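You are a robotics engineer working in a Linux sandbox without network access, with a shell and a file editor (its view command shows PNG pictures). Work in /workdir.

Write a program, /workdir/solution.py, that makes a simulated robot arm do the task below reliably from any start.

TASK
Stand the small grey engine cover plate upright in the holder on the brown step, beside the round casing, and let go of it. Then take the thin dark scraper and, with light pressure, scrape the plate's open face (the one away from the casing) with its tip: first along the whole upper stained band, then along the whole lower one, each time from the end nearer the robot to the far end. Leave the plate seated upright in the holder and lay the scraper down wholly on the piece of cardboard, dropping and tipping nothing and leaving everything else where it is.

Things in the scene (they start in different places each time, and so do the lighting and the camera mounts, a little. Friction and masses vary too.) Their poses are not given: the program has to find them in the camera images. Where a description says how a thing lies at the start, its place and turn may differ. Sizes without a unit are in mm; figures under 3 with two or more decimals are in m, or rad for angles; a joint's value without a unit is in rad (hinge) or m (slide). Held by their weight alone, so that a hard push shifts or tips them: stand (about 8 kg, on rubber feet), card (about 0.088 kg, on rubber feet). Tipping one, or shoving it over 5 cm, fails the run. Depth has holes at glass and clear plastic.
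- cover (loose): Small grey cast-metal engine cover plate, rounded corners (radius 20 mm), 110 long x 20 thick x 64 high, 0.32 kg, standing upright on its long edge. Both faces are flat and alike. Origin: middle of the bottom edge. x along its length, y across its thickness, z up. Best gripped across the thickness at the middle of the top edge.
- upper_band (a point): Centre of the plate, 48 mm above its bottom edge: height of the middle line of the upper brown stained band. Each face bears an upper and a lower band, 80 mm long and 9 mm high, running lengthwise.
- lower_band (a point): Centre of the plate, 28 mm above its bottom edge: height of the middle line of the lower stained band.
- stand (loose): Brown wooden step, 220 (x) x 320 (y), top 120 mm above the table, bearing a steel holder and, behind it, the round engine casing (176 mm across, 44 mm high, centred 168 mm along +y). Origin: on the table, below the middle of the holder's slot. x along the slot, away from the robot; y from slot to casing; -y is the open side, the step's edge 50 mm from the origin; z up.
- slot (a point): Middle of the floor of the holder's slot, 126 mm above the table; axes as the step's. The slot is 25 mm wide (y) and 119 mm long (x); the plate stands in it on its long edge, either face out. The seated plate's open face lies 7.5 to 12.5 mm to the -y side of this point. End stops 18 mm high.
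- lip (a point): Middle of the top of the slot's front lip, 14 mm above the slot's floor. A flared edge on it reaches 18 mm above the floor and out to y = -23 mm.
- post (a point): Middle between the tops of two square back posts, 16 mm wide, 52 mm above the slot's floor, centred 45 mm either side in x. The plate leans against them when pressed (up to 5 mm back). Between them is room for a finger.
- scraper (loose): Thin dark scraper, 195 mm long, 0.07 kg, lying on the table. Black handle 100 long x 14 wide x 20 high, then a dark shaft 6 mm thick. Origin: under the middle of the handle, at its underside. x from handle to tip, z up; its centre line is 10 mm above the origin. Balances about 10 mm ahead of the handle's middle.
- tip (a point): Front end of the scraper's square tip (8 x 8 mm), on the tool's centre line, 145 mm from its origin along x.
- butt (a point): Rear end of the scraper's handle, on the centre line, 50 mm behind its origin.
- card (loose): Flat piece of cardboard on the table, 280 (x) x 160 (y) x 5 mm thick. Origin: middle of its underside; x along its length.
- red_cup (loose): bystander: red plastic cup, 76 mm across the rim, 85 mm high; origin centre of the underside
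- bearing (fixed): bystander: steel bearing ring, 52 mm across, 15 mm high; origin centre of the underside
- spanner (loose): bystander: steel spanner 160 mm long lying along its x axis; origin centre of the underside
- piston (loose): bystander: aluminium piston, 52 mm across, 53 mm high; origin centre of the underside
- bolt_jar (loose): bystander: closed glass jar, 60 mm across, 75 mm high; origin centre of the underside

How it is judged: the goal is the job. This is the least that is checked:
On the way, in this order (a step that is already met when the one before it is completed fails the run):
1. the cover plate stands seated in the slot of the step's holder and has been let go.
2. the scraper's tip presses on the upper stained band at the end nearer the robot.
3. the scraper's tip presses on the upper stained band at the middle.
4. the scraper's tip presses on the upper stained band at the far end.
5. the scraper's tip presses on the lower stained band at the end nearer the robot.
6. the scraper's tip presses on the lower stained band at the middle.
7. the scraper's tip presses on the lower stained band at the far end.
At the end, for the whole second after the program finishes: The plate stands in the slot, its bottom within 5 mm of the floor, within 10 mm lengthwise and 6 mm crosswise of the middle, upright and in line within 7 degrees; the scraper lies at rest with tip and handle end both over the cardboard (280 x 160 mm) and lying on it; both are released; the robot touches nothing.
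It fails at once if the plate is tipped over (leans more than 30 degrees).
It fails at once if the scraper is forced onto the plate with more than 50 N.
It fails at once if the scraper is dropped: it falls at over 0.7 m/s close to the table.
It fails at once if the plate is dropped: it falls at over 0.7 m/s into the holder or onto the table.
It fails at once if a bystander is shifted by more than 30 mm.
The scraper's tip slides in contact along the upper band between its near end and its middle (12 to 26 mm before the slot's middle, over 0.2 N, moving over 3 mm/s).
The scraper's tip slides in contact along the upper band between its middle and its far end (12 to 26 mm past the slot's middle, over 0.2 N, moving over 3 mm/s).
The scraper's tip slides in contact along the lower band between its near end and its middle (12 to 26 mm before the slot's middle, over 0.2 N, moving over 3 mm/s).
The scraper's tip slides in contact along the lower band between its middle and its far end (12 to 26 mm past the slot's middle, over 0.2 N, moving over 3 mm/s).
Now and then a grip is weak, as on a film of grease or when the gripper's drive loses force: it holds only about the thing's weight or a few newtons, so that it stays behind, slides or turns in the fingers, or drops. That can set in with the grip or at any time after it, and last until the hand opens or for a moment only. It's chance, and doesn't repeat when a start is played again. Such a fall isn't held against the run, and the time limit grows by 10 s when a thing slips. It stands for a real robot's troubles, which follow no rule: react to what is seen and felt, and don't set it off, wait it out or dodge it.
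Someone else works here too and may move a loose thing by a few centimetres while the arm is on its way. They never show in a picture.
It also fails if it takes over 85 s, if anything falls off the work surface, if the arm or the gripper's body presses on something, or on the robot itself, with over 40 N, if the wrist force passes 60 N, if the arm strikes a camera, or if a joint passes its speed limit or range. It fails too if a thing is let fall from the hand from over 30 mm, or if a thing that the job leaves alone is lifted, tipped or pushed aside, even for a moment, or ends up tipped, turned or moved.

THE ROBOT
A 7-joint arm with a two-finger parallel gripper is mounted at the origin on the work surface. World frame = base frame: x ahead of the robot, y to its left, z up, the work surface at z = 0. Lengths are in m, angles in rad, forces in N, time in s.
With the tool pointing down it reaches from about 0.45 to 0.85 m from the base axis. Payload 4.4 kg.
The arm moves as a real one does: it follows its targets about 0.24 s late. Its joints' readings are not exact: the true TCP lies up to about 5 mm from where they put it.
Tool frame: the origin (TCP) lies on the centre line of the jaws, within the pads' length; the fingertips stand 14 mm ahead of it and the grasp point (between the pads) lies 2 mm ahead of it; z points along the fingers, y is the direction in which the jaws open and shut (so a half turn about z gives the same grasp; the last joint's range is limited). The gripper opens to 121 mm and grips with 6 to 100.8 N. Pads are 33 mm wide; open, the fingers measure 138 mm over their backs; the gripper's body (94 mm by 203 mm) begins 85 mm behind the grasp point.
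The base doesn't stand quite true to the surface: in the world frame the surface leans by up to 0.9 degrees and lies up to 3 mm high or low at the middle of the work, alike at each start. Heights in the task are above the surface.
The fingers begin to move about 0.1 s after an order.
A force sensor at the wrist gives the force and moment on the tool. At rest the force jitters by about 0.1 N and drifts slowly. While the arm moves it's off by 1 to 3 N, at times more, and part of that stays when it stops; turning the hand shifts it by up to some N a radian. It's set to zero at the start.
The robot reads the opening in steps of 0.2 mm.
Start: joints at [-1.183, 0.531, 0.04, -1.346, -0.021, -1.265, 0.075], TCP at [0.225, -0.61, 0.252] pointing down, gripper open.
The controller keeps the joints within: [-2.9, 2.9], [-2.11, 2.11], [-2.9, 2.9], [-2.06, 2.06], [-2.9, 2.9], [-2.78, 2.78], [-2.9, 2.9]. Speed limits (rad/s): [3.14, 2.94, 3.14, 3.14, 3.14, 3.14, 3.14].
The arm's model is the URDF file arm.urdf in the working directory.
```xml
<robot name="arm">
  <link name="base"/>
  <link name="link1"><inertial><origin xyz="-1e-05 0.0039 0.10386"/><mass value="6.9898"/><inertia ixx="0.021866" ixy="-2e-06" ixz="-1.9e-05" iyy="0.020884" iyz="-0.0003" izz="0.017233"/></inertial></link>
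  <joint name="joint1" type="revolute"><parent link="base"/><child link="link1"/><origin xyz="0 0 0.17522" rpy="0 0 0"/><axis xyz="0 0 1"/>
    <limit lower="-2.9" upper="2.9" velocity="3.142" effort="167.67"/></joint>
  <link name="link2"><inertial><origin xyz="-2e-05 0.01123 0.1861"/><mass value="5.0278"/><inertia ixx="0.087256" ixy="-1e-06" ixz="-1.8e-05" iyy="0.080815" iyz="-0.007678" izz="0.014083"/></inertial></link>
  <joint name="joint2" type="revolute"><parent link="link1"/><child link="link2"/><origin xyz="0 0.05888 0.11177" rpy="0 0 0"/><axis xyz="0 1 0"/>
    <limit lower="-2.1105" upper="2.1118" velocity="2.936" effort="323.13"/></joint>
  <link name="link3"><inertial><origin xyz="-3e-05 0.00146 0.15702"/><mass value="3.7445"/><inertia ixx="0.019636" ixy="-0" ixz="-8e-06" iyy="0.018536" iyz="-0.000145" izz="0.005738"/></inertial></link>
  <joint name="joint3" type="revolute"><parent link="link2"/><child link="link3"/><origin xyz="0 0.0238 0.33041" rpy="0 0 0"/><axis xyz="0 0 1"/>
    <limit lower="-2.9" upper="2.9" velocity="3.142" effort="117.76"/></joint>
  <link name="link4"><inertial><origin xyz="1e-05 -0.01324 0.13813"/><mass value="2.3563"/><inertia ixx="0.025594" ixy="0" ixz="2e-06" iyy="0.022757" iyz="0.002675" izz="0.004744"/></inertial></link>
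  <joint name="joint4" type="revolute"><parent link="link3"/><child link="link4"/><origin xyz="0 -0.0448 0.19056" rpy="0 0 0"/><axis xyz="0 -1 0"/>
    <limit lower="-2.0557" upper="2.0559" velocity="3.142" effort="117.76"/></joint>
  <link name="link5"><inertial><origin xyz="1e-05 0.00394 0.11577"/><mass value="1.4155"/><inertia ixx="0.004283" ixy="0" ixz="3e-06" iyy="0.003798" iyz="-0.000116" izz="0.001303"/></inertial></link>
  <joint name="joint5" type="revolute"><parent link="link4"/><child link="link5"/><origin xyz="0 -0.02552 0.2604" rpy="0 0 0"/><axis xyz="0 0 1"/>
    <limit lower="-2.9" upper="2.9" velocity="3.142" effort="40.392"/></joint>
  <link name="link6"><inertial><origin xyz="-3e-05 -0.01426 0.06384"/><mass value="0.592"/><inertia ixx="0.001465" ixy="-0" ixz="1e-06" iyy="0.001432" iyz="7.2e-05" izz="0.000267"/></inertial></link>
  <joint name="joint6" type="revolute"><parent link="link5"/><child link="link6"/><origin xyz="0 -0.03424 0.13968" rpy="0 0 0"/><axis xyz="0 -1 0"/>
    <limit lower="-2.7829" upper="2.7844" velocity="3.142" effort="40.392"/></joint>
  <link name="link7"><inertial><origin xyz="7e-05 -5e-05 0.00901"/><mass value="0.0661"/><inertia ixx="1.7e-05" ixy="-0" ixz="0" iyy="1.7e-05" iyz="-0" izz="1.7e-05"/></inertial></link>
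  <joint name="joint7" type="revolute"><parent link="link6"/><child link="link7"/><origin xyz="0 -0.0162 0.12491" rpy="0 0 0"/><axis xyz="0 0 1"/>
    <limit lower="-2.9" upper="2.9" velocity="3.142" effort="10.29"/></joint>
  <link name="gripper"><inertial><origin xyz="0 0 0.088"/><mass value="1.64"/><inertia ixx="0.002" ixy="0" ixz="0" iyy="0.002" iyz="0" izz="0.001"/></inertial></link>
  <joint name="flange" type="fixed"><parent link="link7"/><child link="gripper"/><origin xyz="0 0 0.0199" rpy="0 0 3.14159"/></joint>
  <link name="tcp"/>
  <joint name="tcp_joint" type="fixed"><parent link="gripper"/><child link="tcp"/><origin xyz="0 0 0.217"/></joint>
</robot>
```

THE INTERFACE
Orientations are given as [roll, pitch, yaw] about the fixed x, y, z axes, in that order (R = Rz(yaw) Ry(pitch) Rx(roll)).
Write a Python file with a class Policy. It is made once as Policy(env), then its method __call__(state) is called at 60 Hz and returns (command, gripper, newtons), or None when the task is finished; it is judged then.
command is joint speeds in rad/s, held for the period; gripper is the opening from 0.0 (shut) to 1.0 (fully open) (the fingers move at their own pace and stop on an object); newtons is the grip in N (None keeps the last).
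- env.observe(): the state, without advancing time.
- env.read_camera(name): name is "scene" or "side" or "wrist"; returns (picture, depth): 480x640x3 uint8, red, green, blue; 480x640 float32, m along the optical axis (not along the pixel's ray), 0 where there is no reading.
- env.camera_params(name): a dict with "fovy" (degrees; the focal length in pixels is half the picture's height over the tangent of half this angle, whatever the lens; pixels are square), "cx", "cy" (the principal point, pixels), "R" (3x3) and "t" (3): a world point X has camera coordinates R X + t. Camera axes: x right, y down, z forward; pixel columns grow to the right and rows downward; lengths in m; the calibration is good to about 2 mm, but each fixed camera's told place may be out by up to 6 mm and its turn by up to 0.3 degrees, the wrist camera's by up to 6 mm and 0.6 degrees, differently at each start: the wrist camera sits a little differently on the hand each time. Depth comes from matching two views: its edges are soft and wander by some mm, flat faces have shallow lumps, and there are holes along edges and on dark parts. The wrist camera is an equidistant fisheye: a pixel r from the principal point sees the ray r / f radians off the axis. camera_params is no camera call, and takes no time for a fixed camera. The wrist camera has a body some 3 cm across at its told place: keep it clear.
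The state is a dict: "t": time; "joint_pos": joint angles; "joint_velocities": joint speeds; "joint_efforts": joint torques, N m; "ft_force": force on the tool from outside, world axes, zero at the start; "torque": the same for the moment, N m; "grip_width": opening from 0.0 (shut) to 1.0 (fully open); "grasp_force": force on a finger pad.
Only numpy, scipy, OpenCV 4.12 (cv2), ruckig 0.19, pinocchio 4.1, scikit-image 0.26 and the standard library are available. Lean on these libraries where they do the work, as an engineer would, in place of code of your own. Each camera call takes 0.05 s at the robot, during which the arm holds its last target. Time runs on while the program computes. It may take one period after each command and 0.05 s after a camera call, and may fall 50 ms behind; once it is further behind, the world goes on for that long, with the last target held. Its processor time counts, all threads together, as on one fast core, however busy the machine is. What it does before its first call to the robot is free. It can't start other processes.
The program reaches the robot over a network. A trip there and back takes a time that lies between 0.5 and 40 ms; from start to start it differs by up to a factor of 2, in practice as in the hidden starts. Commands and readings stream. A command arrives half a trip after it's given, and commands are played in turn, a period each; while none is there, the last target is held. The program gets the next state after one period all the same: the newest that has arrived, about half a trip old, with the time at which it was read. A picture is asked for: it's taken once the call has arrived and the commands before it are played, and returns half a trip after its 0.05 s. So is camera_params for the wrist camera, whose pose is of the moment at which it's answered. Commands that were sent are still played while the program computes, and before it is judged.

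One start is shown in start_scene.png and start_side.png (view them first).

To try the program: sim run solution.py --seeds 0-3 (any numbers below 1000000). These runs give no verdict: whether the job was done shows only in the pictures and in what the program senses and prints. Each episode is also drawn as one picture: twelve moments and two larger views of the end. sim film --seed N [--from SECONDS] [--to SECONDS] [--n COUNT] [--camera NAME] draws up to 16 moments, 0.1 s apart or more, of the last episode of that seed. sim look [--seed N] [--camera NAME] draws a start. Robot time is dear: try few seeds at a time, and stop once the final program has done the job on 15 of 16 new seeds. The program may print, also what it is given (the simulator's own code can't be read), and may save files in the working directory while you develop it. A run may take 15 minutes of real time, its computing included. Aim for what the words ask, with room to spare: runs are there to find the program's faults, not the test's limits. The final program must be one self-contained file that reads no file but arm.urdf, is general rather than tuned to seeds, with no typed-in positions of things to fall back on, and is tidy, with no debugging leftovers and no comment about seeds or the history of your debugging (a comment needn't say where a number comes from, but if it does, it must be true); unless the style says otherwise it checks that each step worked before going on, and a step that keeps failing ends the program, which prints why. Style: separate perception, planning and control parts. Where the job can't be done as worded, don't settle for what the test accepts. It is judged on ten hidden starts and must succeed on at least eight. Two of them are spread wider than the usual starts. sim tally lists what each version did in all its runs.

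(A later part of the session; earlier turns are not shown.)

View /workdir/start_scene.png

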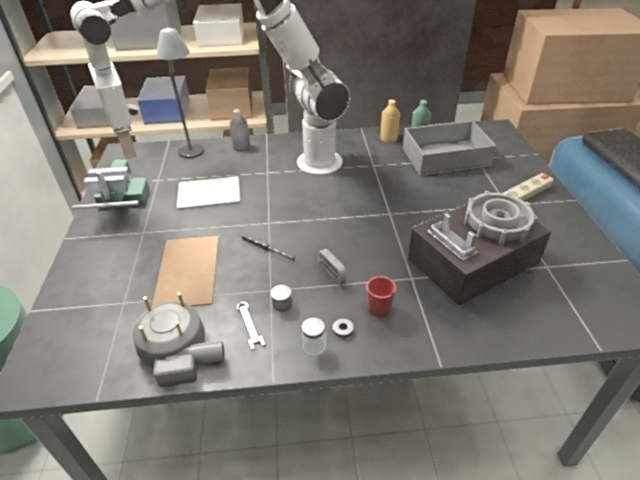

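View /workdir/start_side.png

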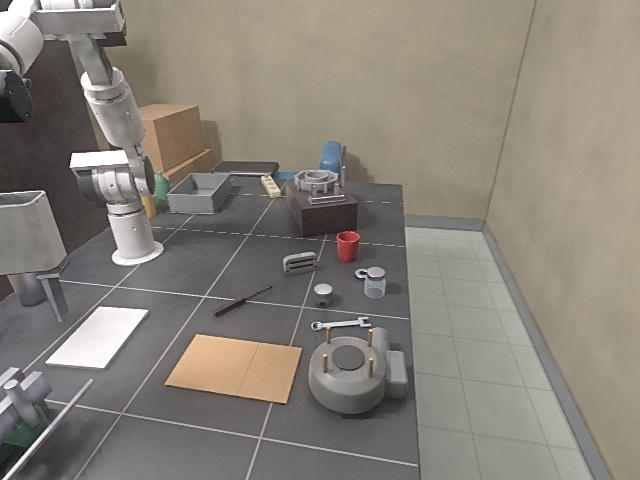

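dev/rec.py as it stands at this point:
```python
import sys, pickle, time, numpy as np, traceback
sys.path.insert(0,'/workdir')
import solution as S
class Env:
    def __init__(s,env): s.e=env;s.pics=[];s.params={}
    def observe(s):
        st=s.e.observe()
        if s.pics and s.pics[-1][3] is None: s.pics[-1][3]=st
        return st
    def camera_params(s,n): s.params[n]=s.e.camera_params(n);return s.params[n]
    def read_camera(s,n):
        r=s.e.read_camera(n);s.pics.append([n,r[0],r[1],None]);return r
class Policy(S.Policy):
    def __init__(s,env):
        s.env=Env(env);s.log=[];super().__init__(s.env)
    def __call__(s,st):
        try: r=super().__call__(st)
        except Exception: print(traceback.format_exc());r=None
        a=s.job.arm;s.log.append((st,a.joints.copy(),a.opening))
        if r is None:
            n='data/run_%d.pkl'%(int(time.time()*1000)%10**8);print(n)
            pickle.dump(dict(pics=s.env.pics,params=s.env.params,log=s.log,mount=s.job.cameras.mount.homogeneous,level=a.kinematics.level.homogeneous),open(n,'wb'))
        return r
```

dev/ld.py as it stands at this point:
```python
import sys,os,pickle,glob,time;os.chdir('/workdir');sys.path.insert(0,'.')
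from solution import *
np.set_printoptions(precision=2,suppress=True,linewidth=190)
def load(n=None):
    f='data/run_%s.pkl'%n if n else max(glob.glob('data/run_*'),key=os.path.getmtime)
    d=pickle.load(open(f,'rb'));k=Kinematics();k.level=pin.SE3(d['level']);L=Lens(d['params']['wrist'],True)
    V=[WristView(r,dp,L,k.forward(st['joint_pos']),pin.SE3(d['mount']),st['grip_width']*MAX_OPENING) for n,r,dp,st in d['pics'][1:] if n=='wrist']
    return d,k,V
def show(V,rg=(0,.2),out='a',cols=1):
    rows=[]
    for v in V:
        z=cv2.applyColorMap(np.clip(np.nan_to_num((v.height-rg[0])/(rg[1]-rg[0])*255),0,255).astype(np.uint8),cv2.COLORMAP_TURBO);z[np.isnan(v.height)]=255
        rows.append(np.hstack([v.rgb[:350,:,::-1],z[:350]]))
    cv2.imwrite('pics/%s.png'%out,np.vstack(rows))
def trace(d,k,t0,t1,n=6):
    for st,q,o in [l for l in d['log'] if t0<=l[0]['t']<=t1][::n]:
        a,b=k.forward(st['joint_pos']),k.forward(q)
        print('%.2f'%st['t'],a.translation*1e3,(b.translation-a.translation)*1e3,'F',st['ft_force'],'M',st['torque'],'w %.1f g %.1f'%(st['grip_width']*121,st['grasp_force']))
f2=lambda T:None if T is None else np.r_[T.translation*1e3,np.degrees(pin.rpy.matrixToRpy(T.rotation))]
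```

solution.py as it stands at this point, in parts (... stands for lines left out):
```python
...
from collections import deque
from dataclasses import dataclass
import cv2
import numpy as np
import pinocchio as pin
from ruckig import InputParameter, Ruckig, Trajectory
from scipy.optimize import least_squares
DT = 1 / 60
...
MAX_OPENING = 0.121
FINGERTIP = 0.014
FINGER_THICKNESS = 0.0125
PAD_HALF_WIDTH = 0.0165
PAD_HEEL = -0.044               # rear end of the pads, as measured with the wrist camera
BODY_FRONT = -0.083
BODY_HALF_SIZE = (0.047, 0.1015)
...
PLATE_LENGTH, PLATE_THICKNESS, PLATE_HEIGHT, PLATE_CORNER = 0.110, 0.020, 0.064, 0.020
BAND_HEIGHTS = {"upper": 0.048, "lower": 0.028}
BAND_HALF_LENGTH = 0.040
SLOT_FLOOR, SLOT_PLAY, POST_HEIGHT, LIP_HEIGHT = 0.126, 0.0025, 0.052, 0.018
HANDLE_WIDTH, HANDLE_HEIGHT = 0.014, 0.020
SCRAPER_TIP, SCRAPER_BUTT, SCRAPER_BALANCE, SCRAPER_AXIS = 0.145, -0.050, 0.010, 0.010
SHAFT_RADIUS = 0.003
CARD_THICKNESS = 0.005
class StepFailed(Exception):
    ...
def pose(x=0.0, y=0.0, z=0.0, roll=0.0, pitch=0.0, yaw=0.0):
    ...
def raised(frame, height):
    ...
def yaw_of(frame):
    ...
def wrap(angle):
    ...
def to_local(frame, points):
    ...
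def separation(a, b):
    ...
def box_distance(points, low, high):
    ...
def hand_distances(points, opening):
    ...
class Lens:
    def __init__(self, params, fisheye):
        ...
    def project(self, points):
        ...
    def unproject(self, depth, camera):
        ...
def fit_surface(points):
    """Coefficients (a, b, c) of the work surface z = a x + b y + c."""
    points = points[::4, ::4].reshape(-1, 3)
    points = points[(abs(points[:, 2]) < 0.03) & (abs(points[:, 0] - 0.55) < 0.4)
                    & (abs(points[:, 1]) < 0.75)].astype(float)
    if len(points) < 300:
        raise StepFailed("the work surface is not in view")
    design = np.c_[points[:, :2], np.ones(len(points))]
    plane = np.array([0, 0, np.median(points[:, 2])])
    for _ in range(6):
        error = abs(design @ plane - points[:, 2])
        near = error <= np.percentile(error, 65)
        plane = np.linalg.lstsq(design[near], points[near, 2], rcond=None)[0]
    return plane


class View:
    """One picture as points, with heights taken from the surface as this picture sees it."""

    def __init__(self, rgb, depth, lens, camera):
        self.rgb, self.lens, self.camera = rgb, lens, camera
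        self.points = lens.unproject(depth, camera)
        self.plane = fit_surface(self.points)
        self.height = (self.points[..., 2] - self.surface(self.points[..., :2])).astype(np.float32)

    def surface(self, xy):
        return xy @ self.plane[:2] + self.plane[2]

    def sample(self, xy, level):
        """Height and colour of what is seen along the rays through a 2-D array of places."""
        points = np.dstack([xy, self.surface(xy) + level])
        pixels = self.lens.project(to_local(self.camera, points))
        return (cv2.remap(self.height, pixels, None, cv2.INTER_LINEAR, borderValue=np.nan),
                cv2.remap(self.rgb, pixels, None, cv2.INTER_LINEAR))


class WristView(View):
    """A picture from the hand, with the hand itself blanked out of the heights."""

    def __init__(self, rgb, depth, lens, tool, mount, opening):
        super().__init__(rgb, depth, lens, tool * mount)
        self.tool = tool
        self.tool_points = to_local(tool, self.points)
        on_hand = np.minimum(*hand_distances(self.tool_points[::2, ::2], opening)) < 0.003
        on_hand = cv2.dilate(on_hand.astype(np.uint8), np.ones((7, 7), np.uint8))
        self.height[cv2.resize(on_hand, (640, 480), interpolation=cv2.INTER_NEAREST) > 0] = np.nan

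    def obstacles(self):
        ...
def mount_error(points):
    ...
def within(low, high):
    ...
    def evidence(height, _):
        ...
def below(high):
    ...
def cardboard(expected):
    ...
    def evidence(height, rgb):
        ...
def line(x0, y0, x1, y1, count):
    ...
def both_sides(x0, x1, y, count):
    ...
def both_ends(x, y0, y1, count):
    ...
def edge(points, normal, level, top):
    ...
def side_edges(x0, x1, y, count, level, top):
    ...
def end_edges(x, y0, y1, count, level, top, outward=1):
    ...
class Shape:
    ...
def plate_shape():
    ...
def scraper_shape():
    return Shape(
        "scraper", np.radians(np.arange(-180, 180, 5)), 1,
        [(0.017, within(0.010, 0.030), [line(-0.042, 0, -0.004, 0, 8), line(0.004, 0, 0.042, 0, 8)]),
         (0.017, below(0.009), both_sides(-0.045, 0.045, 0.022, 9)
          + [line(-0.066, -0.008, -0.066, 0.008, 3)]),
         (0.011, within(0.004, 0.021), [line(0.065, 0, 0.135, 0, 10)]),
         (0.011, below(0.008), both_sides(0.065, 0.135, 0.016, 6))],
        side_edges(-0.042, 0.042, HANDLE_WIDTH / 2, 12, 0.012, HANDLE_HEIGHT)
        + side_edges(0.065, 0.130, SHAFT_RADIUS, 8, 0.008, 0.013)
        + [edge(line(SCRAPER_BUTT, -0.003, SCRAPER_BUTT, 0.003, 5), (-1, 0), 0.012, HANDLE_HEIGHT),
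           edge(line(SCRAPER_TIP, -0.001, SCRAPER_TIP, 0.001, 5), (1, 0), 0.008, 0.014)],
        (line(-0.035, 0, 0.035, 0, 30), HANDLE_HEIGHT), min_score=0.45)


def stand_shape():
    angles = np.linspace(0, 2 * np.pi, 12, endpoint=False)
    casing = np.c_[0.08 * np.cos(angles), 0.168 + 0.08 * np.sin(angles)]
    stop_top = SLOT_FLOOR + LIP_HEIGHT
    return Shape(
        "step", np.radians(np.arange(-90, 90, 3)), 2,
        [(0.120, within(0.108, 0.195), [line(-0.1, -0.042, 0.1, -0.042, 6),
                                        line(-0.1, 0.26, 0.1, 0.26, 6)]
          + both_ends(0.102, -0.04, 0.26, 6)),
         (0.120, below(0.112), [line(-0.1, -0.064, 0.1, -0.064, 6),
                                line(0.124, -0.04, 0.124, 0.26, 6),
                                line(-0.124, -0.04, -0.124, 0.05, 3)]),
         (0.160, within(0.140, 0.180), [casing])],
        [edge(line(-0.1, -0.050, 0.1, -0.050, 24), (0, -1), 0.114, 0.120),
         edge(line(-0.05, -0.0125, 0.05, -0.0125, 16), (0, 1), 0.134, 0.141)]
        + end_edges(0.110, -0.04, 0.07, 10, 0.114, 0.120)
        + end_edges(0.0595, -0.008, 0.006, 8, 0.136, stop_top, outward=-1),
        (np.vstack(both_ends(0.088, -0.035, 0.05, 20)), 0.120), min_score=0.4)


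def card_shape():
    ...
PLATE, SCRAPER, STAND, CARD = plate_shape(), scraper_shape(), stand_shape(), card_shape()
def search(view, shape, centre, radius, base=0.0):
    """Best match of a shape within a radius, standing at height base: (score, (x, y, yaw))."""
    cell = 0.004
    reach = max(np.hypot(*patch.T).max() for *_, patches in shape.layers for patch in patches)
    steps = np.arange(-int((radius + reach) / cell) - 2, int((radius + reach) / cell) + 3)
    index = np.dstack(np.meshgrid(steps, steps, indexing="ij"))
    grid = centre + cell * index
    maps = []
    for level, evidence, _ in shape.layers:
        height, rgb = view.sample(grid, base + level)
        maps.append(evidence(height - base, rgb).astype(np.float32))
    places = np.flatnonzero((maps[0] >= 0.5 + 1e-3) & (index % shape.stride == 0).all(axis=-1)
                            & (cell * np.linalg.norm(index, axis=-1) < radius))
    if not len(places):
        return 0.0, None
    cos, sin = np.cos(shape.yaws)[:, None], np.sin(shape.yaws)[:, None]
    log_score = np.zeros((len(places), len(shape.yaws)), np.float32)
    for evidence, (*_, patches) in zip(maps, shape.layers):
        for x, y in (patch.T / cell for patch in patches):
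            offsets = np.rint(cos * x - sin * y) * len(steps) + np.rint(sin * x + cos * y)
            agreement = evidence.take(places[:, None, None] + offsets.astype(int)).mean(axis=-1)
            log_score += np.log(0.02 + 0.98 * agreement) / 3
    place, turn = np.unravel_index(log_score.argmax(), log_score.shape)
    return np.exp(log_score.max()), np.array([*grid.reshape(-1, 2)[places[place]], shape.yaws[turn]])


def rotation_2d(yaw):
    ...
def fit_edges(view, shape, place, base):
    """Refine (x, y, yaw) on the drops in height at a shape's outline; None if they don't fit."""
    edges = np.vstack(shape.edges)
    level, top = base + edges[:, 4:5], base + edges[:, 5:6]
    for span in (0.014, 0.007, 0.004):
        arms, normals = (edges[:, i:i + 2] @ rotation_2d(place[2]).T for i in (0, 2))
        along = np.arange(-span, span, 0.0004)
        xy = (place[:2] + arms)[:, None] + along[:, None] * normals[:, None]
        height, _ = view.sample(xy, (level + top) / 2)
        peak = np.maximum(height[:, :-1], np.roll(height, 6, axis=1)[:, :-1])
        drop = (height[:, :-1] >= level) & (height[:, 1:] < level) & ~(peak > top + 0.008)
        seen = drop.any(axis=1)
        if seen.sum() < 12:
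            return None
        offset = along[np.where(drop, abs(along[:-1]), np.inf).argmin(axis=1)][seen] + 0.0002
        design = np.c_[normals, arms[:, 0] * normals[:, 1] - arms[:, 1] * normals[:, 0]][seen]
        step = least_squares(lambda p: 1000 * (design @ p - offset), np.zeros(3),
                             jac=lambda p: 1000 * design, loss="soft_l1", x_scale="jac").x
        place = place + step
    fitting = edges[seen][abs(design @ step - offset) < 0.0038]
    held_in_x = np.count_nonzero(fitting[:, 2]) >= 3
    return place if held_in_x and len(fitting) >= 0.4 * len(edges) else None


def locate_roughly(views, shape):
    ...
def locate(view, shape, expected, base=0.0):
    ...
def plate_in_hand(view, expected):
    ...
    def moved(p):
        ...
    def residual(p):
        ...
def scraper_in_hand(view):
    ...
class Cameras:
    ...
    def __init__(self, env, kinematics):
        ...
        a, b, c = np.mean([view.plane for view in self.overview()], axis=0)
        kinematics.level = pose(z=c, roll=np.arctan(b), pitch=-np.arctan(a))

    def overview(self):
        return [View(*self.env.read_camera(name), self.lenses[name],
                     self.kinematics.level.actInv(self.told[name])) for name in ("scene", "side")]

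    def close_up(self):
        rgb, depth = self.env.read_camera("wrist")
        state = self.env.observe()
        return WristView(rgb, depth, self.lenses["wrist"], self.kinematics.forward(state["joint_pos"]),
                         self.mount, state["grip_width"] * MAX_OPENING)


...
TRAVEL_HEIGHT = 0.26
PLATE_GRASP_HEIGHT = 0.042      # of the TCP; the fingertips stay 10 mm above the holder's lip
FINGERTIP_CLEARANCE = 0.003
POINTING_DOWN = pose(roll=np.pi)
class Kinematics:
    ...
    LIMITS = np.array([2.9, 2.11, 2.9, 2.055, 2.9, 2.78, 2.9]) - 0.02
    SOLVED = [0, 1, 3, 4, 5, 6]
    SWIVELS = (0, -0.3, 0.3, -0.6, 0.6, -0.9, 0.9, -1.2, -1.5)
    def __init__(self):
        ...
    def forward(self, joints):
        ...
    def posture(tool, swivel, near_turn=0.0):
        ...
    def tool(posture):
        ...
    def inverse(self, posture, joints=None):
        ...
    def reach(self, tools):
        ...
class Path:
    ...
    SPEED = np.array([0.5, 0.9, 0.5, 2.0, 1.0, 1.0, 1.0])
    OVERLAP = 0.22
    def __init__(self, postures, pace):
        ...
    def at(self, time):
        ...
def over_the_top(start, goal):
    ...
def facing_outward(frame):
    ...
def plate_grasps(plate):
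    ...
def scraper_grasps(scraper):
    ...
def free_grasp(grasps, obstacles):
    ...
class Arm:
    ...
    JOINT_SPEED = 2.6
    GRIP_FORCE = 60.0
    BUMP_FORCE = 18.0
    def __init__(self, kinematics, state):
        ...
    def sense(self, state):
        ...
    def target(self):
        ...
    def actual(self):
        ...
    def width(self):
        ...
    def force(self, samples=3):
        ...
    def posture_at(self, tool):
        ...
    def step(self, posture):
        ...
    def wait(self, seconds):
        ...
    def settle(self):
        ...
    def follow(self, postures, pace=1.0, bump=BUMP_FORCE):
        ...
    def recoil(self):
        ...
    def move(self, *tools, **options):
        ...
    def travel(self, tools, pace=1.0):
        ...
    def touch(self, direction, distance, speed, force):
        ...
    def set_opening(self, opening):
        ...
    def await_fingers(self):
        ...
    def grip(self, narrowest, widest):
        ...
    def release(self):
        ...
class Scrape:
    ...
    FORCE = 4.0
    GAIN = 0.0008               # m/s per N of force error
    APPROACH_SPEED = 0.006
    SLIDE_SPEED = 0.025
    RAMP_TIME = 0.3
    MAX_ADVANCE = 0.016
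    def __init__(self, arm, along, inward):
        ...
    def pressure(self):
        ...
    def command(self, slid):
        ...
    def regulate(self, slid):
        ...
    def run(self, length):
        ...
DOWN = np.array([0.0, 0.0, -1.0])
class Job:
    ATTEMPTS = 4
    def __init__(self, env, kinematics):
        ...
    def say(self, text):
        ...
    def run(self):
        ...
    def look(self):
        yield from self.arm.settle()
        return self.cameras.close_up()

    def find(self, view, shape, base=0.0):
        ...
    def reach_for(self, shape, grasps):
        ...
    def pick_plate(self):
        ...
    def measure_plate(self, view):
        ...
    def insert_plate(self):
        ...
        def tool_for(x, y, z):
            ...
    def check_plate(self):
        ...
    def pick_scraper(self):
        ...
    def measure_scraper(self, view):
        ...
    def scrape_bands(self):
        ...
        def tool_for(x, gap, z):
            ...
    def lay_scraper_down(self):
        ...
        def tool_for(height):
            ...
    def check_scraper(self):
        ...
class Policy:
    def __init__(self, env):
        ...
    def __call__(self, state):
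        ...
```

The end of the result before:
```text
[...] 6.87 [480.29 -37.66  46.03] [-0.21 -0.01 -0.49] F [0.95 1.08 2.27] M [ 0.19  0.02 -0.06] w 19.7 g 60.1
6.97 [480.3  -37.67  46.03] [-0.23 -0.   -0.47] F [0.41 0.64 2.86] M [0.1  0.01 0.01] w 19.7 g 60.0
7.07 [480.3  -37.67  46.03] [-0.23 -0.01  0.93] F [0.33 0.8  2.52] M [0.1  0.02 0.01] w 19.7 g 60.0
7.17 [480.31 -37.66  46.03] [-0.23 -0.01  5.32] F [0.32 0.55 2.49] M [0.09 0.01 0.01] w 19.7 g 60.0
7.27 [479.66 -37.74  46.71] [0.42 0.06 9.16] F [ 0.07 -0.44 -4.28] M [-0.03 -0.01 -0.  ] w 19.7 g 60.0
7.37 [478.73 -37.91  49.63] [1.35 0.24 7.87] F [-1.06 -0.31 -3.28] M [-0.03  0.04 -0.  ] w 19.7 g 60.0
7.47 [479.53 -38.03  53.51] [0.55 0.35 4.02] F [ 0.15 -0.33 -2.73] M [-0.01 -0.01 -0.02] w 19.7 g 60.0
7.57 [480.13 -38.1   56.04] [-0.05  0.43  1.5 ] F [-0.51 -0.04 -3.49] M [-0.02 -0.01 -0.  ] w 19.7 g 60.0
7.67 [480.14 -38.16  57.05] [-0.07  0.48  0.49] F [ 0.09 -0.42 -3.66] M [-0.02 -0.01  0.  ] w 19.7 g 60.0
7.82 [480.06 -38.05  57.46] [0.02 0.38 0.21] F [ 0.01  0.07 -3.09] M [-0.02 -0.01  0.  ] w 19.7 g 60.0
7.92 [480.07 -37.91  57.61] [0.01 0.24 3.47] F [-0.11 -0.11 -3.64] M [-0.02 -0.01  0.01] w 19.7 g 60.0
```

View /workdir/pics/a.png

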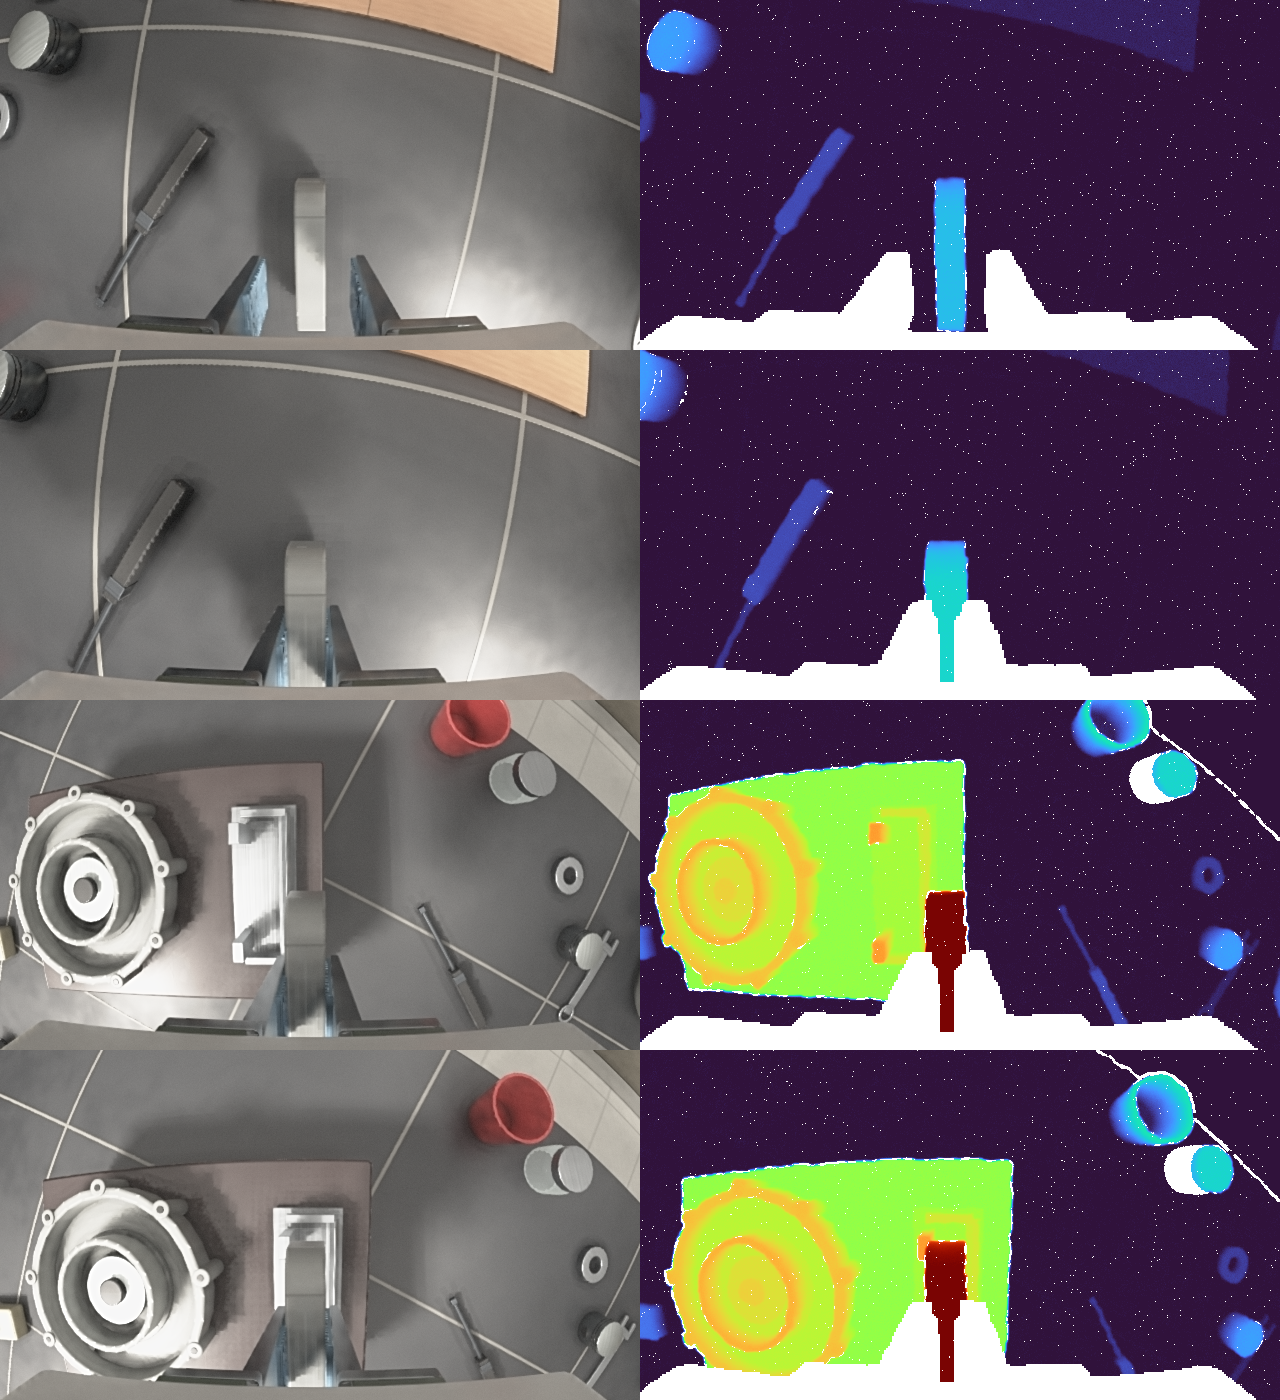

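```bash
cd /workdir; python3 - <<'E'
s=open('solution.py').read()
s=s.replace('''    """A picture from the hand, with the hand itself blanked out of the heights."""

    def __init__(self, rgb, depth, lens, tool, mount, opening):''','''    """A picture from the hand, with the hand and what it holds blanked out of the heights."""

    def __init__(self, rgb, depth, lens, tool, mount, opening, holding):''')
s=s.replace('''        on_hand = np.minimum(*hand_distances(self.tool_points[::2, ::2], opening)) < 0.003
''','''        sparse = self.tool_points[::2, ::2]
        on_hand = np.minimum(*hand_distances(sparse, opening)) < 0.003
        if holding:
            on_hand |= (abs(sparse[..., 1]) < 0.013) & (sparse[..., 2] < 0.04)
''')
s=s.replace('''    return place if held_in_x and len(fitting) >= 0.4 * len(edges) else None''','''    in_view = np.count_nonzero((height < top + 0.008).all(axis=1))
    return place if held_in_x and len(fitting) >= max(0.7 * in_view, 0.25 * len(edges)) else None''')
s=s.replace("+ end_edges(0.110, -0.04, 0.07, 10, 0.114, 0.120)","+ end_edges(0.110, -0.04, 0.12, 14, 0.114, 0.120)")
s=s.replace("def close_up(self):","def close_up(self, holding):").replace('''state["grip_width"] * MAX_OPENING)

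''','''state["grip_width"] * MAX_OPENING, holding)

''').replace("self.cameras.close_up()","self.cameras.close_up(self.arm.held_width is not None)")
open('solution.py','w').write(s)
E
sed -i "s/st\['grip_width'\]\*MAX_OPENING)/st['grip_width']*MAX_OPENING,st['grasp_force']>.3)/" dev/ld.py
python3 -c "
exec(open('dev/ld.py').read())
d,k,V=load()
for v in V[3:]: print(search(v,STAND,np.array([.63,.22]),.1),f2(locate(v,STAND,pose(.63,.22))))" && sim run dev/rec.py --seeds 1
```

```text
(np.float32(0.64527225), array([0.63, 0.22, 0.47])) [630.51 217.92   4.14   0.    -0.    27.35]
(np.float32(0.3056764), array([0.69, 0.28, 1.2 ])) None
seed 1: ran (13.2 s, 0.79 s of it while the program computed)
  peaks (forces smoothed over 0.04 s; joint_speed as a share of its limit): {'wrist_N': 5.47, 'joint_speed': 0.42}
  printed:
      3.8 s  plate [480.  -36.9   3.7] -81.8
      4.8 s  plate [480.1 -37.7   3.7] -81.8
      7.4 s  in hand [-2.  -0.  42.1] [180.   -0.3   0. ]
     10.5 s  in hand [-2.  -0.  42.2] [ 1.8e+02 -1.0e-01  0.0e+00]
     10.5 s  step [630.8 218.1   4. ] 27.3
     11.7 s  in hand [-2.  -0.  42.3] [180.   0.   0.]
     11.7 s  giving up: the step is not where it was
    data/run_16237504.pkl
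seed 1 drawn, picture: /workdir/pics/film_16_1.png
1 run
```

```bash
cd /workdir; python3 - <<'E'
s=open('solution.py').read()
s=s.replace('''    places = np.flatnonzero((maps[0] >= 0.5 + 1e-3) & (index % shape.stride == 0).all(axis=-1)
                            & (cell * np.linalg.norm(index, axis=-1) < radius))''','''    plausible = (maps[0] >= 0.5) & (cv2.dilate(maps[0], np.ones((21, 21), np.uint8)) > 0.5)
    places = np.flatnonzero(plausible & (index % shape.stride == 0).all(axis=-1)
                            & (cell * np.linalg.norm(index, axis=-1) < radius))''')
open('solution.py','w').write(s)
E
python3 -c "
exec(open('dev/ld.py').read())
d,k,V=load()
for v in V[3:]: print(search(v,STAND,np.array([.63,.22]),.1),f2(locate(v,STAND,pose(.63,.22))))" && sim run dev/rec.py --seeds 1
```

```text
(np.float32(0.6739988), array([0.63, 0.22, 0.47])) [630.71 218.     4.1    0.    -0.    27.35]
(np.float32(0.4804927), array([0.63, 0.22, 0.47])) [629.94 217.91   4.32   0.    -0.    27.54]
seed 1: ran (23.37 s, 0.94 s of it while the program computed)
  peaks (forces smoothed over 0.04 s; joint_speed as a share of its limit): {'wrist_N': 5.46, 'joint_speed': 0.55}
  printed:
      3.9 s  plate [480.1 -37.6   3.9] -81.6
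      5.0 s  plate [479.8 -38.    3.9] -80.7
      7.7 s  in hand [-2.4 -0.  42.3] [ 1.8e+02 -1.0e-01  0.0e+00]
     10.8 s  in hand [-2.5 -0.  42.3] [180.   -0.3   0. ]
     10.8 s  step [631.1 217.9   4.1] 27.6
     11.9 s  in hand [-2.5 -0.  42.3] [180.   -0.2   0. ]
     11.9 s  step [629.9 218.1   4.4] 27.4
     15.0 s  posts [1.000e-01 7.000e-01 1.305e+02]
     16.4 s  floor [2.000e-01 1.000e-01 1.262e+02]
     18.3 s  step [630.5 217.    4.5] 27.3
     18.3 s  plate [630.3 218.8 130.2] 27.7
     18.3 s  seated [ 0.7  1.7 -0.3]
     20.6 s  scraper [598.  -73.8   3.7] 59.2
     21.9 s  giving up: the scraper is not where it was
    data/run_16289900.pkl
seed 1 drawn, picture: /workdir/pics/film_17_1.png
1 run
```

```bash
cd /workdir; python3 -c "
exec(open('dev/ld.py').read())
d,k,V=load();show(V[-2:],(0,.03));trace(d,k,13,17.5,4)
for v in V[-2:]:
  s=search(v,SCRAPER,np.array([.6,-.07]),.1);print(s,fit_edges(v,SCRAPER,s[1],0))"
```

View /workdir/pics/a.png

```text
13.01 [632.82 217.88 202.01] [-0.8   1.2  -7.83] F [ 0.21  0.68 -2.81] M [ 0.01 -0.04  0.02] w 19.7 g 59.9
13.07 [632.65 218.22 199.94] [-0.68  0.94 -6.2 ] F [ 0.13  2.45 -3.49] M [ 0.01 -0.03  0.03] w 19.7 g 59.9
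13.14 [632.41 218.53 197.99] [-0.44  0.65 -4.28] F [ 0.23  2.41 -3.17] M [ 0.01 -0.02  0.04] w 19.7 g 59.9
13.21 [632.22 218.76 196.51] [-0.24  0.41 -2.84] F [ 0.15  1.87 -2.95] M [ 0.03 -0.02  0.04] w 19.7 g 59.9
13.28 [632.13 218.92 195.55] [-0.16  0.25 -2.1 ] F [ 0.47  2.17 -3.68] M [ 0.02 -0.01  0.03] w 19.7 g 59.9
13.34 [632.12 219.04 195.01] [-0.15  0.13 -2.05] F [ 0.65  2.03 -3.54] M [ 0.01 -0.01  0.04] w 19.7 g 59.9
13.41 [632.14 219.11 194.65] [-0.17  0.06 -2.53] F [ 0.29  1.53 -3.62] M [ 0.01 -0.03  0.03] w 19.7 g 59.9
13.47 [632.17 219.14 194.26] [-0.2   0.03 -3.31] F [ 0.12  1.75 -3.18] M [ 0.03 -0.03  0.03] w 19.7 g 59.9
13.54 [632.16 219.15 193.71] [-0.19  0.02 -4.21] F [ 0.34  1.99 -3.24] M [ 0.01 -0.01  0.02] w 19.7 g 59.9
13.61 [632.17 219.09 192.91] [-0.2   0.08 -5.04] F [ 0.54  1.45 -3.52] M [-0.   -0.02  0.02] w 19.7 g 59.9
13.68 [632.16 219.07 191.86] [-0.19  0.11 -5.65] F [ 0.44  1.53 -3.44] M [-0.   -0.02  0.03] w 19.7 g 59.9
13.74 [632.14 219.05 190.56] [-0.17  0.12 -6.02] F [ 0.72  1.64 -3.29] M [ 0.01 -0.04  0.05] w 19.7 g 59.9
13.81 [632.12 219.04 189.1 ] [-0.15  0.13 -6.22] F [ 0.84  1.36 -4.05] M [ 0.01 -0.02  0.05] w 19.7 g 59.9
13.88 [632.1  219.03 187.55] [-0.12  0.14 -6.31] F [ 0.68  1.7  -3.63] M [ 0.01 -0.01  0.04] w 19.7 g 59.9
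13.94 [632.09 219.04 185.95] [-0.11  0.14 -6.22] F [ 0.09  1.97 -4.01] M [-0.   -0.    0.03] w 19.7 g 59.9
14.01 [632.07 219.03 184.34] [-0.1   0.15 -5.84] F [ 0.58  1.39 -3.71] M [ 0.01 -0.02  0.04] w 19.7 g 59.9
14.07 [632.09 219.02 182.79] [-0.11  0.15 -5.19] F [ 0.4   2.01 -3.46] M [ 0.02 -0.01  0.02] w 19.7 g 59.9
14.14 [632.06 219.02 181.34] [-0.09  0.15 -4.3 ] F [ 0.18  1.88 -3.47] M [ 0.03 -0.01  0.02] w 19.7 g 59.9
14.21 [632.06 219.02 180.09] [-0.09  0.16 -3.31] F [ 0.4   1.77 -3.22] M [ 0.02 -0.01  0.04] w 19.7 g 59.9
14.28 [632.06 219.   179.1 ] [-0.09  0.17 -2.38] F [ 0.12  1.87 -3.42] M [ 0.01 -0.01  0.04] w 19.7 g 59.9
14.34 [632.06 219.   178.39] [-0.09  0.17 -1.68] F [-0.19  1.81 -3.45] M [ 0.01 -0.03  0.03] w 19.7 g 59.9
14.41 [632.07 219.03 177.93] [-0.1   0.15 -1.22] F [-0.16  1.95 -3.76] M [ 0.03 -0.01  0.04] w 19.7 g 59.9
14.47 [632.08 219.06 177.66] [-0.11  0.11 -0.95] F [-0.15  2.05 -4.06] M [ 0.02 -0.01  0.02] w 19.7 g 59.9
14.54 [632.11 219.07 177.51] [-0.29  0.4  -0.8 ] F [ 0.05  2.   -3.68] M [ 0.01 -0.01  0.03] w 19.7 g 59.9
14.61 [632.11 219.07 177.42] [-0.45  0.69 -0.71] F [-0.08  1.9  -3.67] M [0.01 0.   0.03] w 19.7 g 59.9
14.68 [632.07 219.16 177.35] [-0.55  0.9  -0.65] F [ 0.31  1.88 -3.95] M [ 0.02 -0.02  0.03] w 19.7 g 59.9
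14.74 [631.97 219.34 177.3 ] [-0.61  1.01 -0.59] F [ 0.03  1.61 -3.35] M [ 0.02 -0.02  0.03] w 19.7 g 59.9
14.81 [631.84 219.58 177.24] [-0.63  1.07 -0.53] F [ 0.28  1.66 -3.95] M [ 0.02 -0.01  0.04] w 19.7 g 59.9
14.88 [631.73 219.78 177.19] [-0.67  1.17 -0.48] F [ 0.83  0.6  -3.33] M [-0.33 -0.17 -0.03] w 19.7 g 59.9
14.94 [631.7  219.83 177.17] [-0.16  0.29 -0.1 ] F [ 0.89 -0.3  -3.29] M [-0.58 -0.31 -0.09] w 19.7 g 59.9
15.01 [631.69 219.84 177.14] [ 0.05 -0.09  0.04] F [ 1.17 -0.61 -3.08] M [-0.59 -0.33 -0.09] w 19.7 g 59.9
15.07 [631.7  219.84 177.14] [ 0.21 -0.39  0.04] F [ 1.23 -0.12 -3.15] M [-0.56 -0.32 -0.1 ] w 19.7 g 59.9
15.14 [631.7  219.84 177.15] [ 0.24 -0.46  0.03] F [ 1.19 -0.35 -3.12] M [-0.54 -0.3  -0.08] w 19.7 g 59.9
15.21 [631.7  219.83 177.15] [ 0.24 -0.46  0.03] F [ 1.03 -0.47 -3.13] M [-0.55 -0.31 -0.09] w 19.7 g 59.9
15.28 [631.7  219.83 177.16] [ 0.23 -0.45 -0.18] F [ 0.9   0.04 -3.37] M [-0.51 -0.33 -0.08] w 19.7 g 59.9
15.34 [631.71 219.82 177.15] [ 0.22 -0.44 -0.57] F [ 1.39 -0.18 -3.6 ] M [-0.52 -0.32 -0.1 ] w 19.7 g 59.9
15.41 [631.72 219.81 177.15] [ 0.22 -0.43 -0.97] F [ 1.37 -0.25 -3.37] M [-0.5  -0.34 -0.1 ] w 19.7 g 59.9
15.47 [631.73 219.81 177.15] [ 0.21 -0.43 -1.37] F [ 0.88 -0.53 -3.3 ] M [-0.56 -0.23 -0.09] w 19.7 g 59.9
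15.54 [631.79 219.8  177.06] [ 0.15 -0.43 -1.68] F [ 0.58  0.48 -3.49] M [-0.32 -0.14 -0.04] w 19.7 g 59.9
15.61 [631.85 219.8  176.9 ] [ 0.09 -0.43 -1.92] F [ 0.34  1.18 -3.73] M [-0.16 -0.11 -0.01] w 19.7 g 59.9
15.68 [631.88 219.79 176.73] [ 0.06 -0.42 -2.15] F [-0.07  1.63 -3.72] M [-0.02 -0.04  0.03] w 19.7 g 59.9
15.74 [631.9  219.75 176.55] [ 0.03 -0.38 -2.37] F [-0.16  2.12 -3.87] M [0.03 0.   0.03] w 19.7 g 59.9
15.81 [631.97 219.66 176.27] [-0.03 -0.29 -2.49] F [ 0.15  2.07 -3.97] M [ 0.03 -0.02  0.04] w 19.7 g 59.9
15.88 [632.02 219.55 175.83] [-0.08 -0.17 -2.45] F [-0.23  1.59 -3.82] M [ 0.02 -0.01  0.05] w 19.7 g 59.9
15.94 [632.02 219.42 175.28] [-0.08 -0.05 -2.3 ] F [ 0.25  1.63 -3.62] M [ 0.   -0.02  0.02] w 19.7 g 59.9
16.01 [632.03 219.33 174.75] [-0.1   0.04 -2.17] F [-0.08  1.19 -3.56] M [ 0.01 -0.01  0.05] w 19.7 g 59.9
16.07 [632.01 219.36 174.23] [-0.07  0.01 -2.05] F [-0.29  1.36 -3.87] M [ 0.02 -0.01  0.02] w 19.7 g 59.9
16.14 [632.02 219.39 173.78] [-0.08 -0.02 -2.  ] F [-0.2   1.43 -3.79] M [ 0.   -0.01  0.01] w 19.7 g 59.9
16.21 [632.02 219.38 173.34] [-0.08 -0.   -1.96] F [-0.23  1.48 -3.71] M [ 0.02 -0.03  0.02] w 19.7 g 59.9
16.27 [632.06 219.37 172.98] [-0.12  0.01 -2.  ] F [ 0.06  2.14 -0.26] M [0.02 0.15 0.02] w 19.7 g 59.9
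16.34 [632.08 219.38 172.93] [-0.04 -0.01 -0.5 ] F [-0.88  1.66  1.79] M [-0.08  0.41  0.02] w 19.7 g 59.9
16.41 [632.1  219.39 172.89] [-0.03 -0.01  0.05] F [-1.53  1.58  4.2 ] M [-0.1   0.59  0.01] w 19.7 g 59.9
16.48 [632.1  219.38 172.89] [-0.03 -0.    0.05] F [-1.47  1.58  3.96] M [-0.11  0.59  0.02] w 19.7 g 59.9
16.54 [632.47 219.53 172.86] [-0.39 -0.15  0.08] F [0.03 1.89 0.47] M [ 0.03 -0.05  0.03] w 25.4 g 0.0
16.61 [632.47 219.54 172.84] [-0.4  -0.16  0.1 ] F [-0.09  1.86  0.24] M [ 0.03 -0.    0.02] w 34.6 g 0.0
16.68 [632.48 219.53 172.85] [-0.41 -0.16  0.1 ] F [-0.18  1.85  0.04] M [ 0.01 -0.01  0.03] w 38.4 g 0.0
16.74 [632.48 219.53 172.85] [-0.41 -0.16  0.09] F [0.14 2.02 0.5 ] M [ 0.03 -0.02  0.03] w 39.5 g 0.0
16.81 [632.48 219.53 172.85] [-0.41 -0.15  0.14] F [-0.11  2.07  0.41] M [ 0.02 -0.02  0.04] w 39.6 g 0.0
16.88 [632.41 219.51 172.84] [-0.33 -0.13  1.15] F [-0.1   1.83  0.2 ] M [ 0.01 -0.02  0.04] w 39.8 g 0.0
16.94 [632.22 219.42 172.86] [-0.15 -0.05  4.94] F [0.09 1.82 0.47] M [ 0.02 -0.01  0.02] w 39.8 g 0.0
17.01 [631.8  219.26 173.13] [ 0.27  0.11 12.27] F [ 0.03  1.56 -0.13] M [0.02 0.   0.03] w 39.8 g 0.0
17.07 [631.34 219.09 174.61] [ 0.73  0.28 20.71] F [-0.03  1.54 -1.36] M [ 0.02 -0.    0.04] w 39.8 g 0.0
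17.14 [631.34 219.03 178.37] [ 0.74  0.34 27.34] F [-0.1   2.17 -1.21] M [0.01 0.   0.03] w 39.8 g 0.0
17.21 [631.59 219.12 184.54] [ 0.49  0.25 30.16] F [-0.28  2.56 -1.84] M [ 0.01 -0.01  0.03] w 39.8 g 0.0
17.27 [631.96 219.3  192.53] [-0.11 -0.05 28.18] F [ 0.04  0.88 -0.77] M [ 0.02 -0.03  0.04] w 39.8 g 0.0
17.34 [632.35 219.48 201.15] [-2.28 -1.18 23.73] F [ 0.1   0.68 -2.1 ] M [ 0.01 -0.01  0.02] w 39.8 g 0.0
17.41 [632.5  219.49 209.04] [-7.23 -3.73 21.52] F [-0.02  1.05 -0.06] M [ 0.02 -0.04  0.03] w 39.8 g 0.0
17.48 [631.72 219.06 215.46] [-13.68  -7.11  23.19] F [1.54 1.75 0.14] M [ 0.05 -0.07  0.04] w 39.8 g 0.0
(np.float32(1.0), array([ 0.6 , -0.07,  1.05])) [ 0.6  -0.07  1.03]
(np.float32(0.70971495), array([ 0.6 , -0.07,  1.05])) [ 0.6  -0.07  1.03]
```

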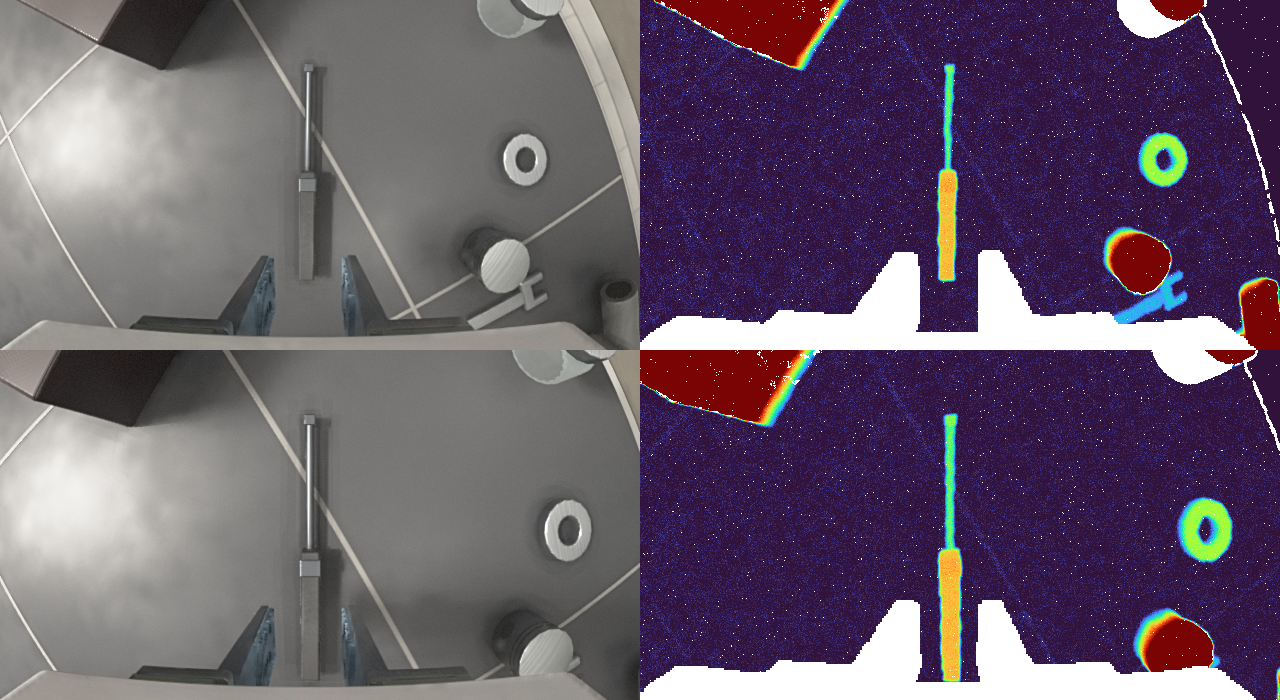

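```bash
cd /workdir; python3 - <<'E'
s=open('solution.py').read()
s=s.replace('''         (0.017, below(0.009), both_sides(-0.045, 0.045, 0.022, 9)
          + [line(-0.066, -0.008, -0.066, 0.008, 3)]),
         (0.011, within(0.004, 0.021), [line(0.065, 0, 0.135, 0, 10)]),''','''         (0.017, below(0.009), both_sides(-0.045, 0.045, 0.022, 9)
          + [np.r_[line(-0.070, 0, -0.058, 0, 3), line(0.150, 0, 0.158, 0, 3)]]),
         (0.011, within(0.004, 0.021), [line(0.065, 0, 0.141, 0, 10)]),''')
open('solution.py','w').write(s)
E
python3 -c "
exec(open('dev/ld.py').read())
d,k,V=load()
for v in V[-2:]:
  for e in np.random.randn(4,2)*.01: print(f2(locate(v,SCRAPER,pose(.6+e[0],-.07+e[1]))))" && sim run dev/rec.py --seeds 1
```

```text
[598.06 -73.68   3.66   0.    -0.    59.15]
[598.   -73.82   3.74   0.    -0.    59.2 ]
[598.07 -73.71   3.71   0.    -0.    59.2 ]
[598.01 -73.8    3.71   0.    -0.    59.17]
[598.71 -73.46   4.19   0.    -0.    59.25]
[598.74 -73.48   4.17   0.    -0.    59.25]
[598.71 -73.45   4.2    0.    -0.    59.25]
[598.82 -73.38   4.17   0.    -0.    59.24]
seed 1: ran (25.64 s, 1.12 s of it while the program computed)
  peaks (forces smoothed over 0.04 s; joint_speed as a share of its limit): {'wrist_N': 5.46, 'joint_speed': 0.55}
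  printed:
      4.0 s  plate [479.9 -37.    3.7] -81.2
      5.1 s  plate [480.1 -37.3   3.4] -82.4
      7.8 s  in hand [-1.8 -0.  42.1] [180.  -0.   0.]
     10.9 s  in hand [-1.8 -0.  42.2] [180.   0.   0.]
     10.9 s  step [630.6 217.8   3.8] 27.6
     12.1 s  in hand [-1.9 -0.  42.1] [180.   -0.2   0. ]
     12.1 s  step [629.7 217.9   4.1] 27.3
     15.2 s  posts [1.000e-01 5.000e-01 1.305e+02]
     16.6 s  floor [ 3.000e-01 -1.000e-01  1.262e+02]
     18.6 s  step [630.3 217.2   4.1] 27.5
     18.6 s  plate [629.9 218.7 130.1] 27.3
     18.6 s  seated [0.3 1.5 0. ]
     20.9 s  scraper [597.9 -73.9   3.7] 59.1
     22.2 s  scraper [598.8 -73.7   3.9] 59.3
     23.9 s  planned [-10.1  -0.5  18.4]
     24.3 s  giving up: it slipped out of the fingers
    data/run_16381790.pkl
seed 1 drawn, picture: /workdir/pics/film_18_1.png
1 run
```

```bash
cd /workdir; python3 -c "
exec(open('dev/ld.py').read())
d,k,V=load();trace(d,k,23.3,25,2)"; sim film --seed 1 --from 23.2 --to 25.4 --n 8 --camera wrist
```

```text
23.31 [603.85 -65.24  24.02] [ 0.05  0.16 -3.15] F [-0.17  1.72  0.17] M [ 0.04 -0.02  0.02] w 39.9 g 0.0
23.34 [603.97 -65.25  23.51] [-0.07  0.16 -2.64] F [-0.98  1.81 -0.05] M [ 0.02 -0.01  0.03] w 39.9 g 0.0
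23.38 [604.08 -65.24  23.13] [-0.18  0.15 -2.27] F [-0.43  1.62  0.14] M [ 0.03 -0.01  0.04] w 39.9 g 0.0
23.41 [604.17 -65.25  22.86] [-0.27  0.16 -2.  ] F [-0.33  1.9   0.25] M [ 0.03 -0.01  0.01] w 39.9 g 0.0
23.44 [604.24 -65.23  22.65] [-0.34  0.15 -1.78] F [-0.12  1.94 -0.24] M [ 0.03 -0.03  0.02] w 39.9 g 0.0
23.48 [604.29 -65.24  22.48] [-0.4   0.16 -1.62] F [-0.03  1.98 -0.  ] M [ 0.03 -0.01  0.02] w 39.9 g 0.0
23.51 [604.31 -65.24  22.34] [-0.42  0.15 -1.47] F [-0.01  2.06  0.09] M [ 0.02 -0.01  0.02] w 39.9 g 0.0
23.54 [604.32 -65.24  22.21] [-0.42  0.16 -1.34] F [-0.22  2.32  0.19] M [ 0.03 -0.02  0.03] w 39.9 g 0.0
23.57 [604.32 -65.23  22.1 ] [-0.42  0.15 -1.23] F [-0.11  2.19  0.2 ] M [ 0.02 -0.01  0.02] w 39.9 g 0.0
23.61 [604.31 -65.23  21.99] [-0.41  0.15 -1.12] F [-0.17  2.18  0.08] M [0.02 0.   0.04] w 39.9 g 0.0
23.64 [604.29 -65.24  21.89] [-0.39  0.15 -1.03] F [-0.38  2.13  0.14] M [ 0.02 -0.01  0.03] w 39.3 g 0.0
23.68 [604.26 -65.24  21.81] [-0.37  0.15 -0.94] F [-0.32  2.03  0.22] M [ 0.04 -0.02  0.03] w 36.4 g 0.0
23.71 [604.24 -65.24  21.73] [-0.34  0.15 -0.86] F [ 0.16  2.09 -0.01] M [ 0.04 -0.    0.04] w 32.2 g 0.0
23.74 [604.22 -65.24  21.66] [-0.32  0.15 -0.79] F [-0.18  1.98 -0.05] M [ 0.04 -0.02  0.02] w 27.3 g 0.0
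23.77 [604.2  -65.23  21.6 ] [-0.3   0.14 -0.74] F [-0.06  2.15  0.18] M [ 0.02 -0.    0.03] w 22.2 g 0.0
23.81 [604.18 -65.23  21.55] [-0.28  0.14 -0.68] F [0.01 1.9  0.15] M [ 0.02 -0.    0.03] w 16.9 g 0.0
23.84 [604.19 -65.23  21.52] [-0.29  0.14 -0.66] F [-0.24  2.06  1.71] M [0.09 0.   0.01] w 13.7 g 60.0
23.88 [604.18 -65.23  21.52] [-0.28  0.15 -0.65] F [-0.15  2.29  2.31] M [0.09 0.05 0.02] w 13.7 g 60.0
23.91 [604.18 -65.24  21.52] [-0.28  0.15 -0.65] F [-0.22  2.15  2.32] M [0.06 0.07 0.03] w 13.7 g 60.0
23.94 [604.17 -65.23  21.51] [-0.28  0.14 -0.46] F [0.15 2.14 2.13] M [0.06 0.06 0.03] w 13.7 g 60.0
23.98 [604.18 -65.23  21.51] [-0.28  0.15  0.22] F [-0.1   1.91  2.14] M [0.08 0.06 0.02] w 13.7 g 60.0
24.01 [604.18 -65.24  21.52] [-0.28  0.15  1.73] F [-0.29  2.04  2.42] M [0.08 0.05 0.03] w 13.7 g 60.0
24.04 [604.19 -65.23  21.52] [-0.29  0.14  4.41] F [0.15 2.16 1.86] M [0.06 0.02 0.04] w 13.8 g 44.9
24.07 [604.18 -65.23  21.51] [-0.28  0.14  8.59] F [-0.14  2.1   1.42] M [0.07 0.01 0.03] w 14.0 g 14.2
24.11 [604.17 -65.22  21.51] [-0.27  0.13 14.42] F [ 0.24  2.09 -0.48] M [ 0.05 -0.03  0.04] w 14.0 g 4.5
24.14 [603.98 -65.21  21.71] [-0.09  0.12 21.72] F [ 0.22  2.38 -0.67] M [ 0.02 -0.11  0.03] w 14.0 g 2.0
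24.18 [603.38 -65.17  22.4 ] [ 0.51  0.09 30.2 ] F [-0.13  2.12 -0.17] M [ 0.03 -0.05  0.04] w 14.0 g 1.6
24.21 [602.69 -65.11  23.89] [ 1.2   0.02 39.55] F [-0.52  1.6  -1.22] M [ 0.02 -0.01  0.01] w 14.0 g 1.5
24.24 [602.22 -65.05  26.44] [ 1.68 -0.04 49.47] F [-0.01  1.49 -1.63] M [ 0.02 -0.02  0.04] w 14.0 g 1.5
24.27 [602.04 -64.98  30.23] [ 1.85 -0.11 59.57] F [ 0.75  1.51 -0.98] M [ 0.   -0.01  0.03] w 14.0 g 1.5
24.31 [602.09 -64.91  35.37] [ 1.81 -0.18 69.39] F [ 0.99  0.84 -1.64] M [0.05 0.03 0.02] w 14.0 g 1.5
24.34 [602.27 -64.83  41.84] [ 1.62 -0.26 70.71] F [ 0.71 -1.29 -1.83] M [ 0.02 -0.02  0.03] w 8.7 g 0.0
picture: /workdir/pics/part_0_1.png
```

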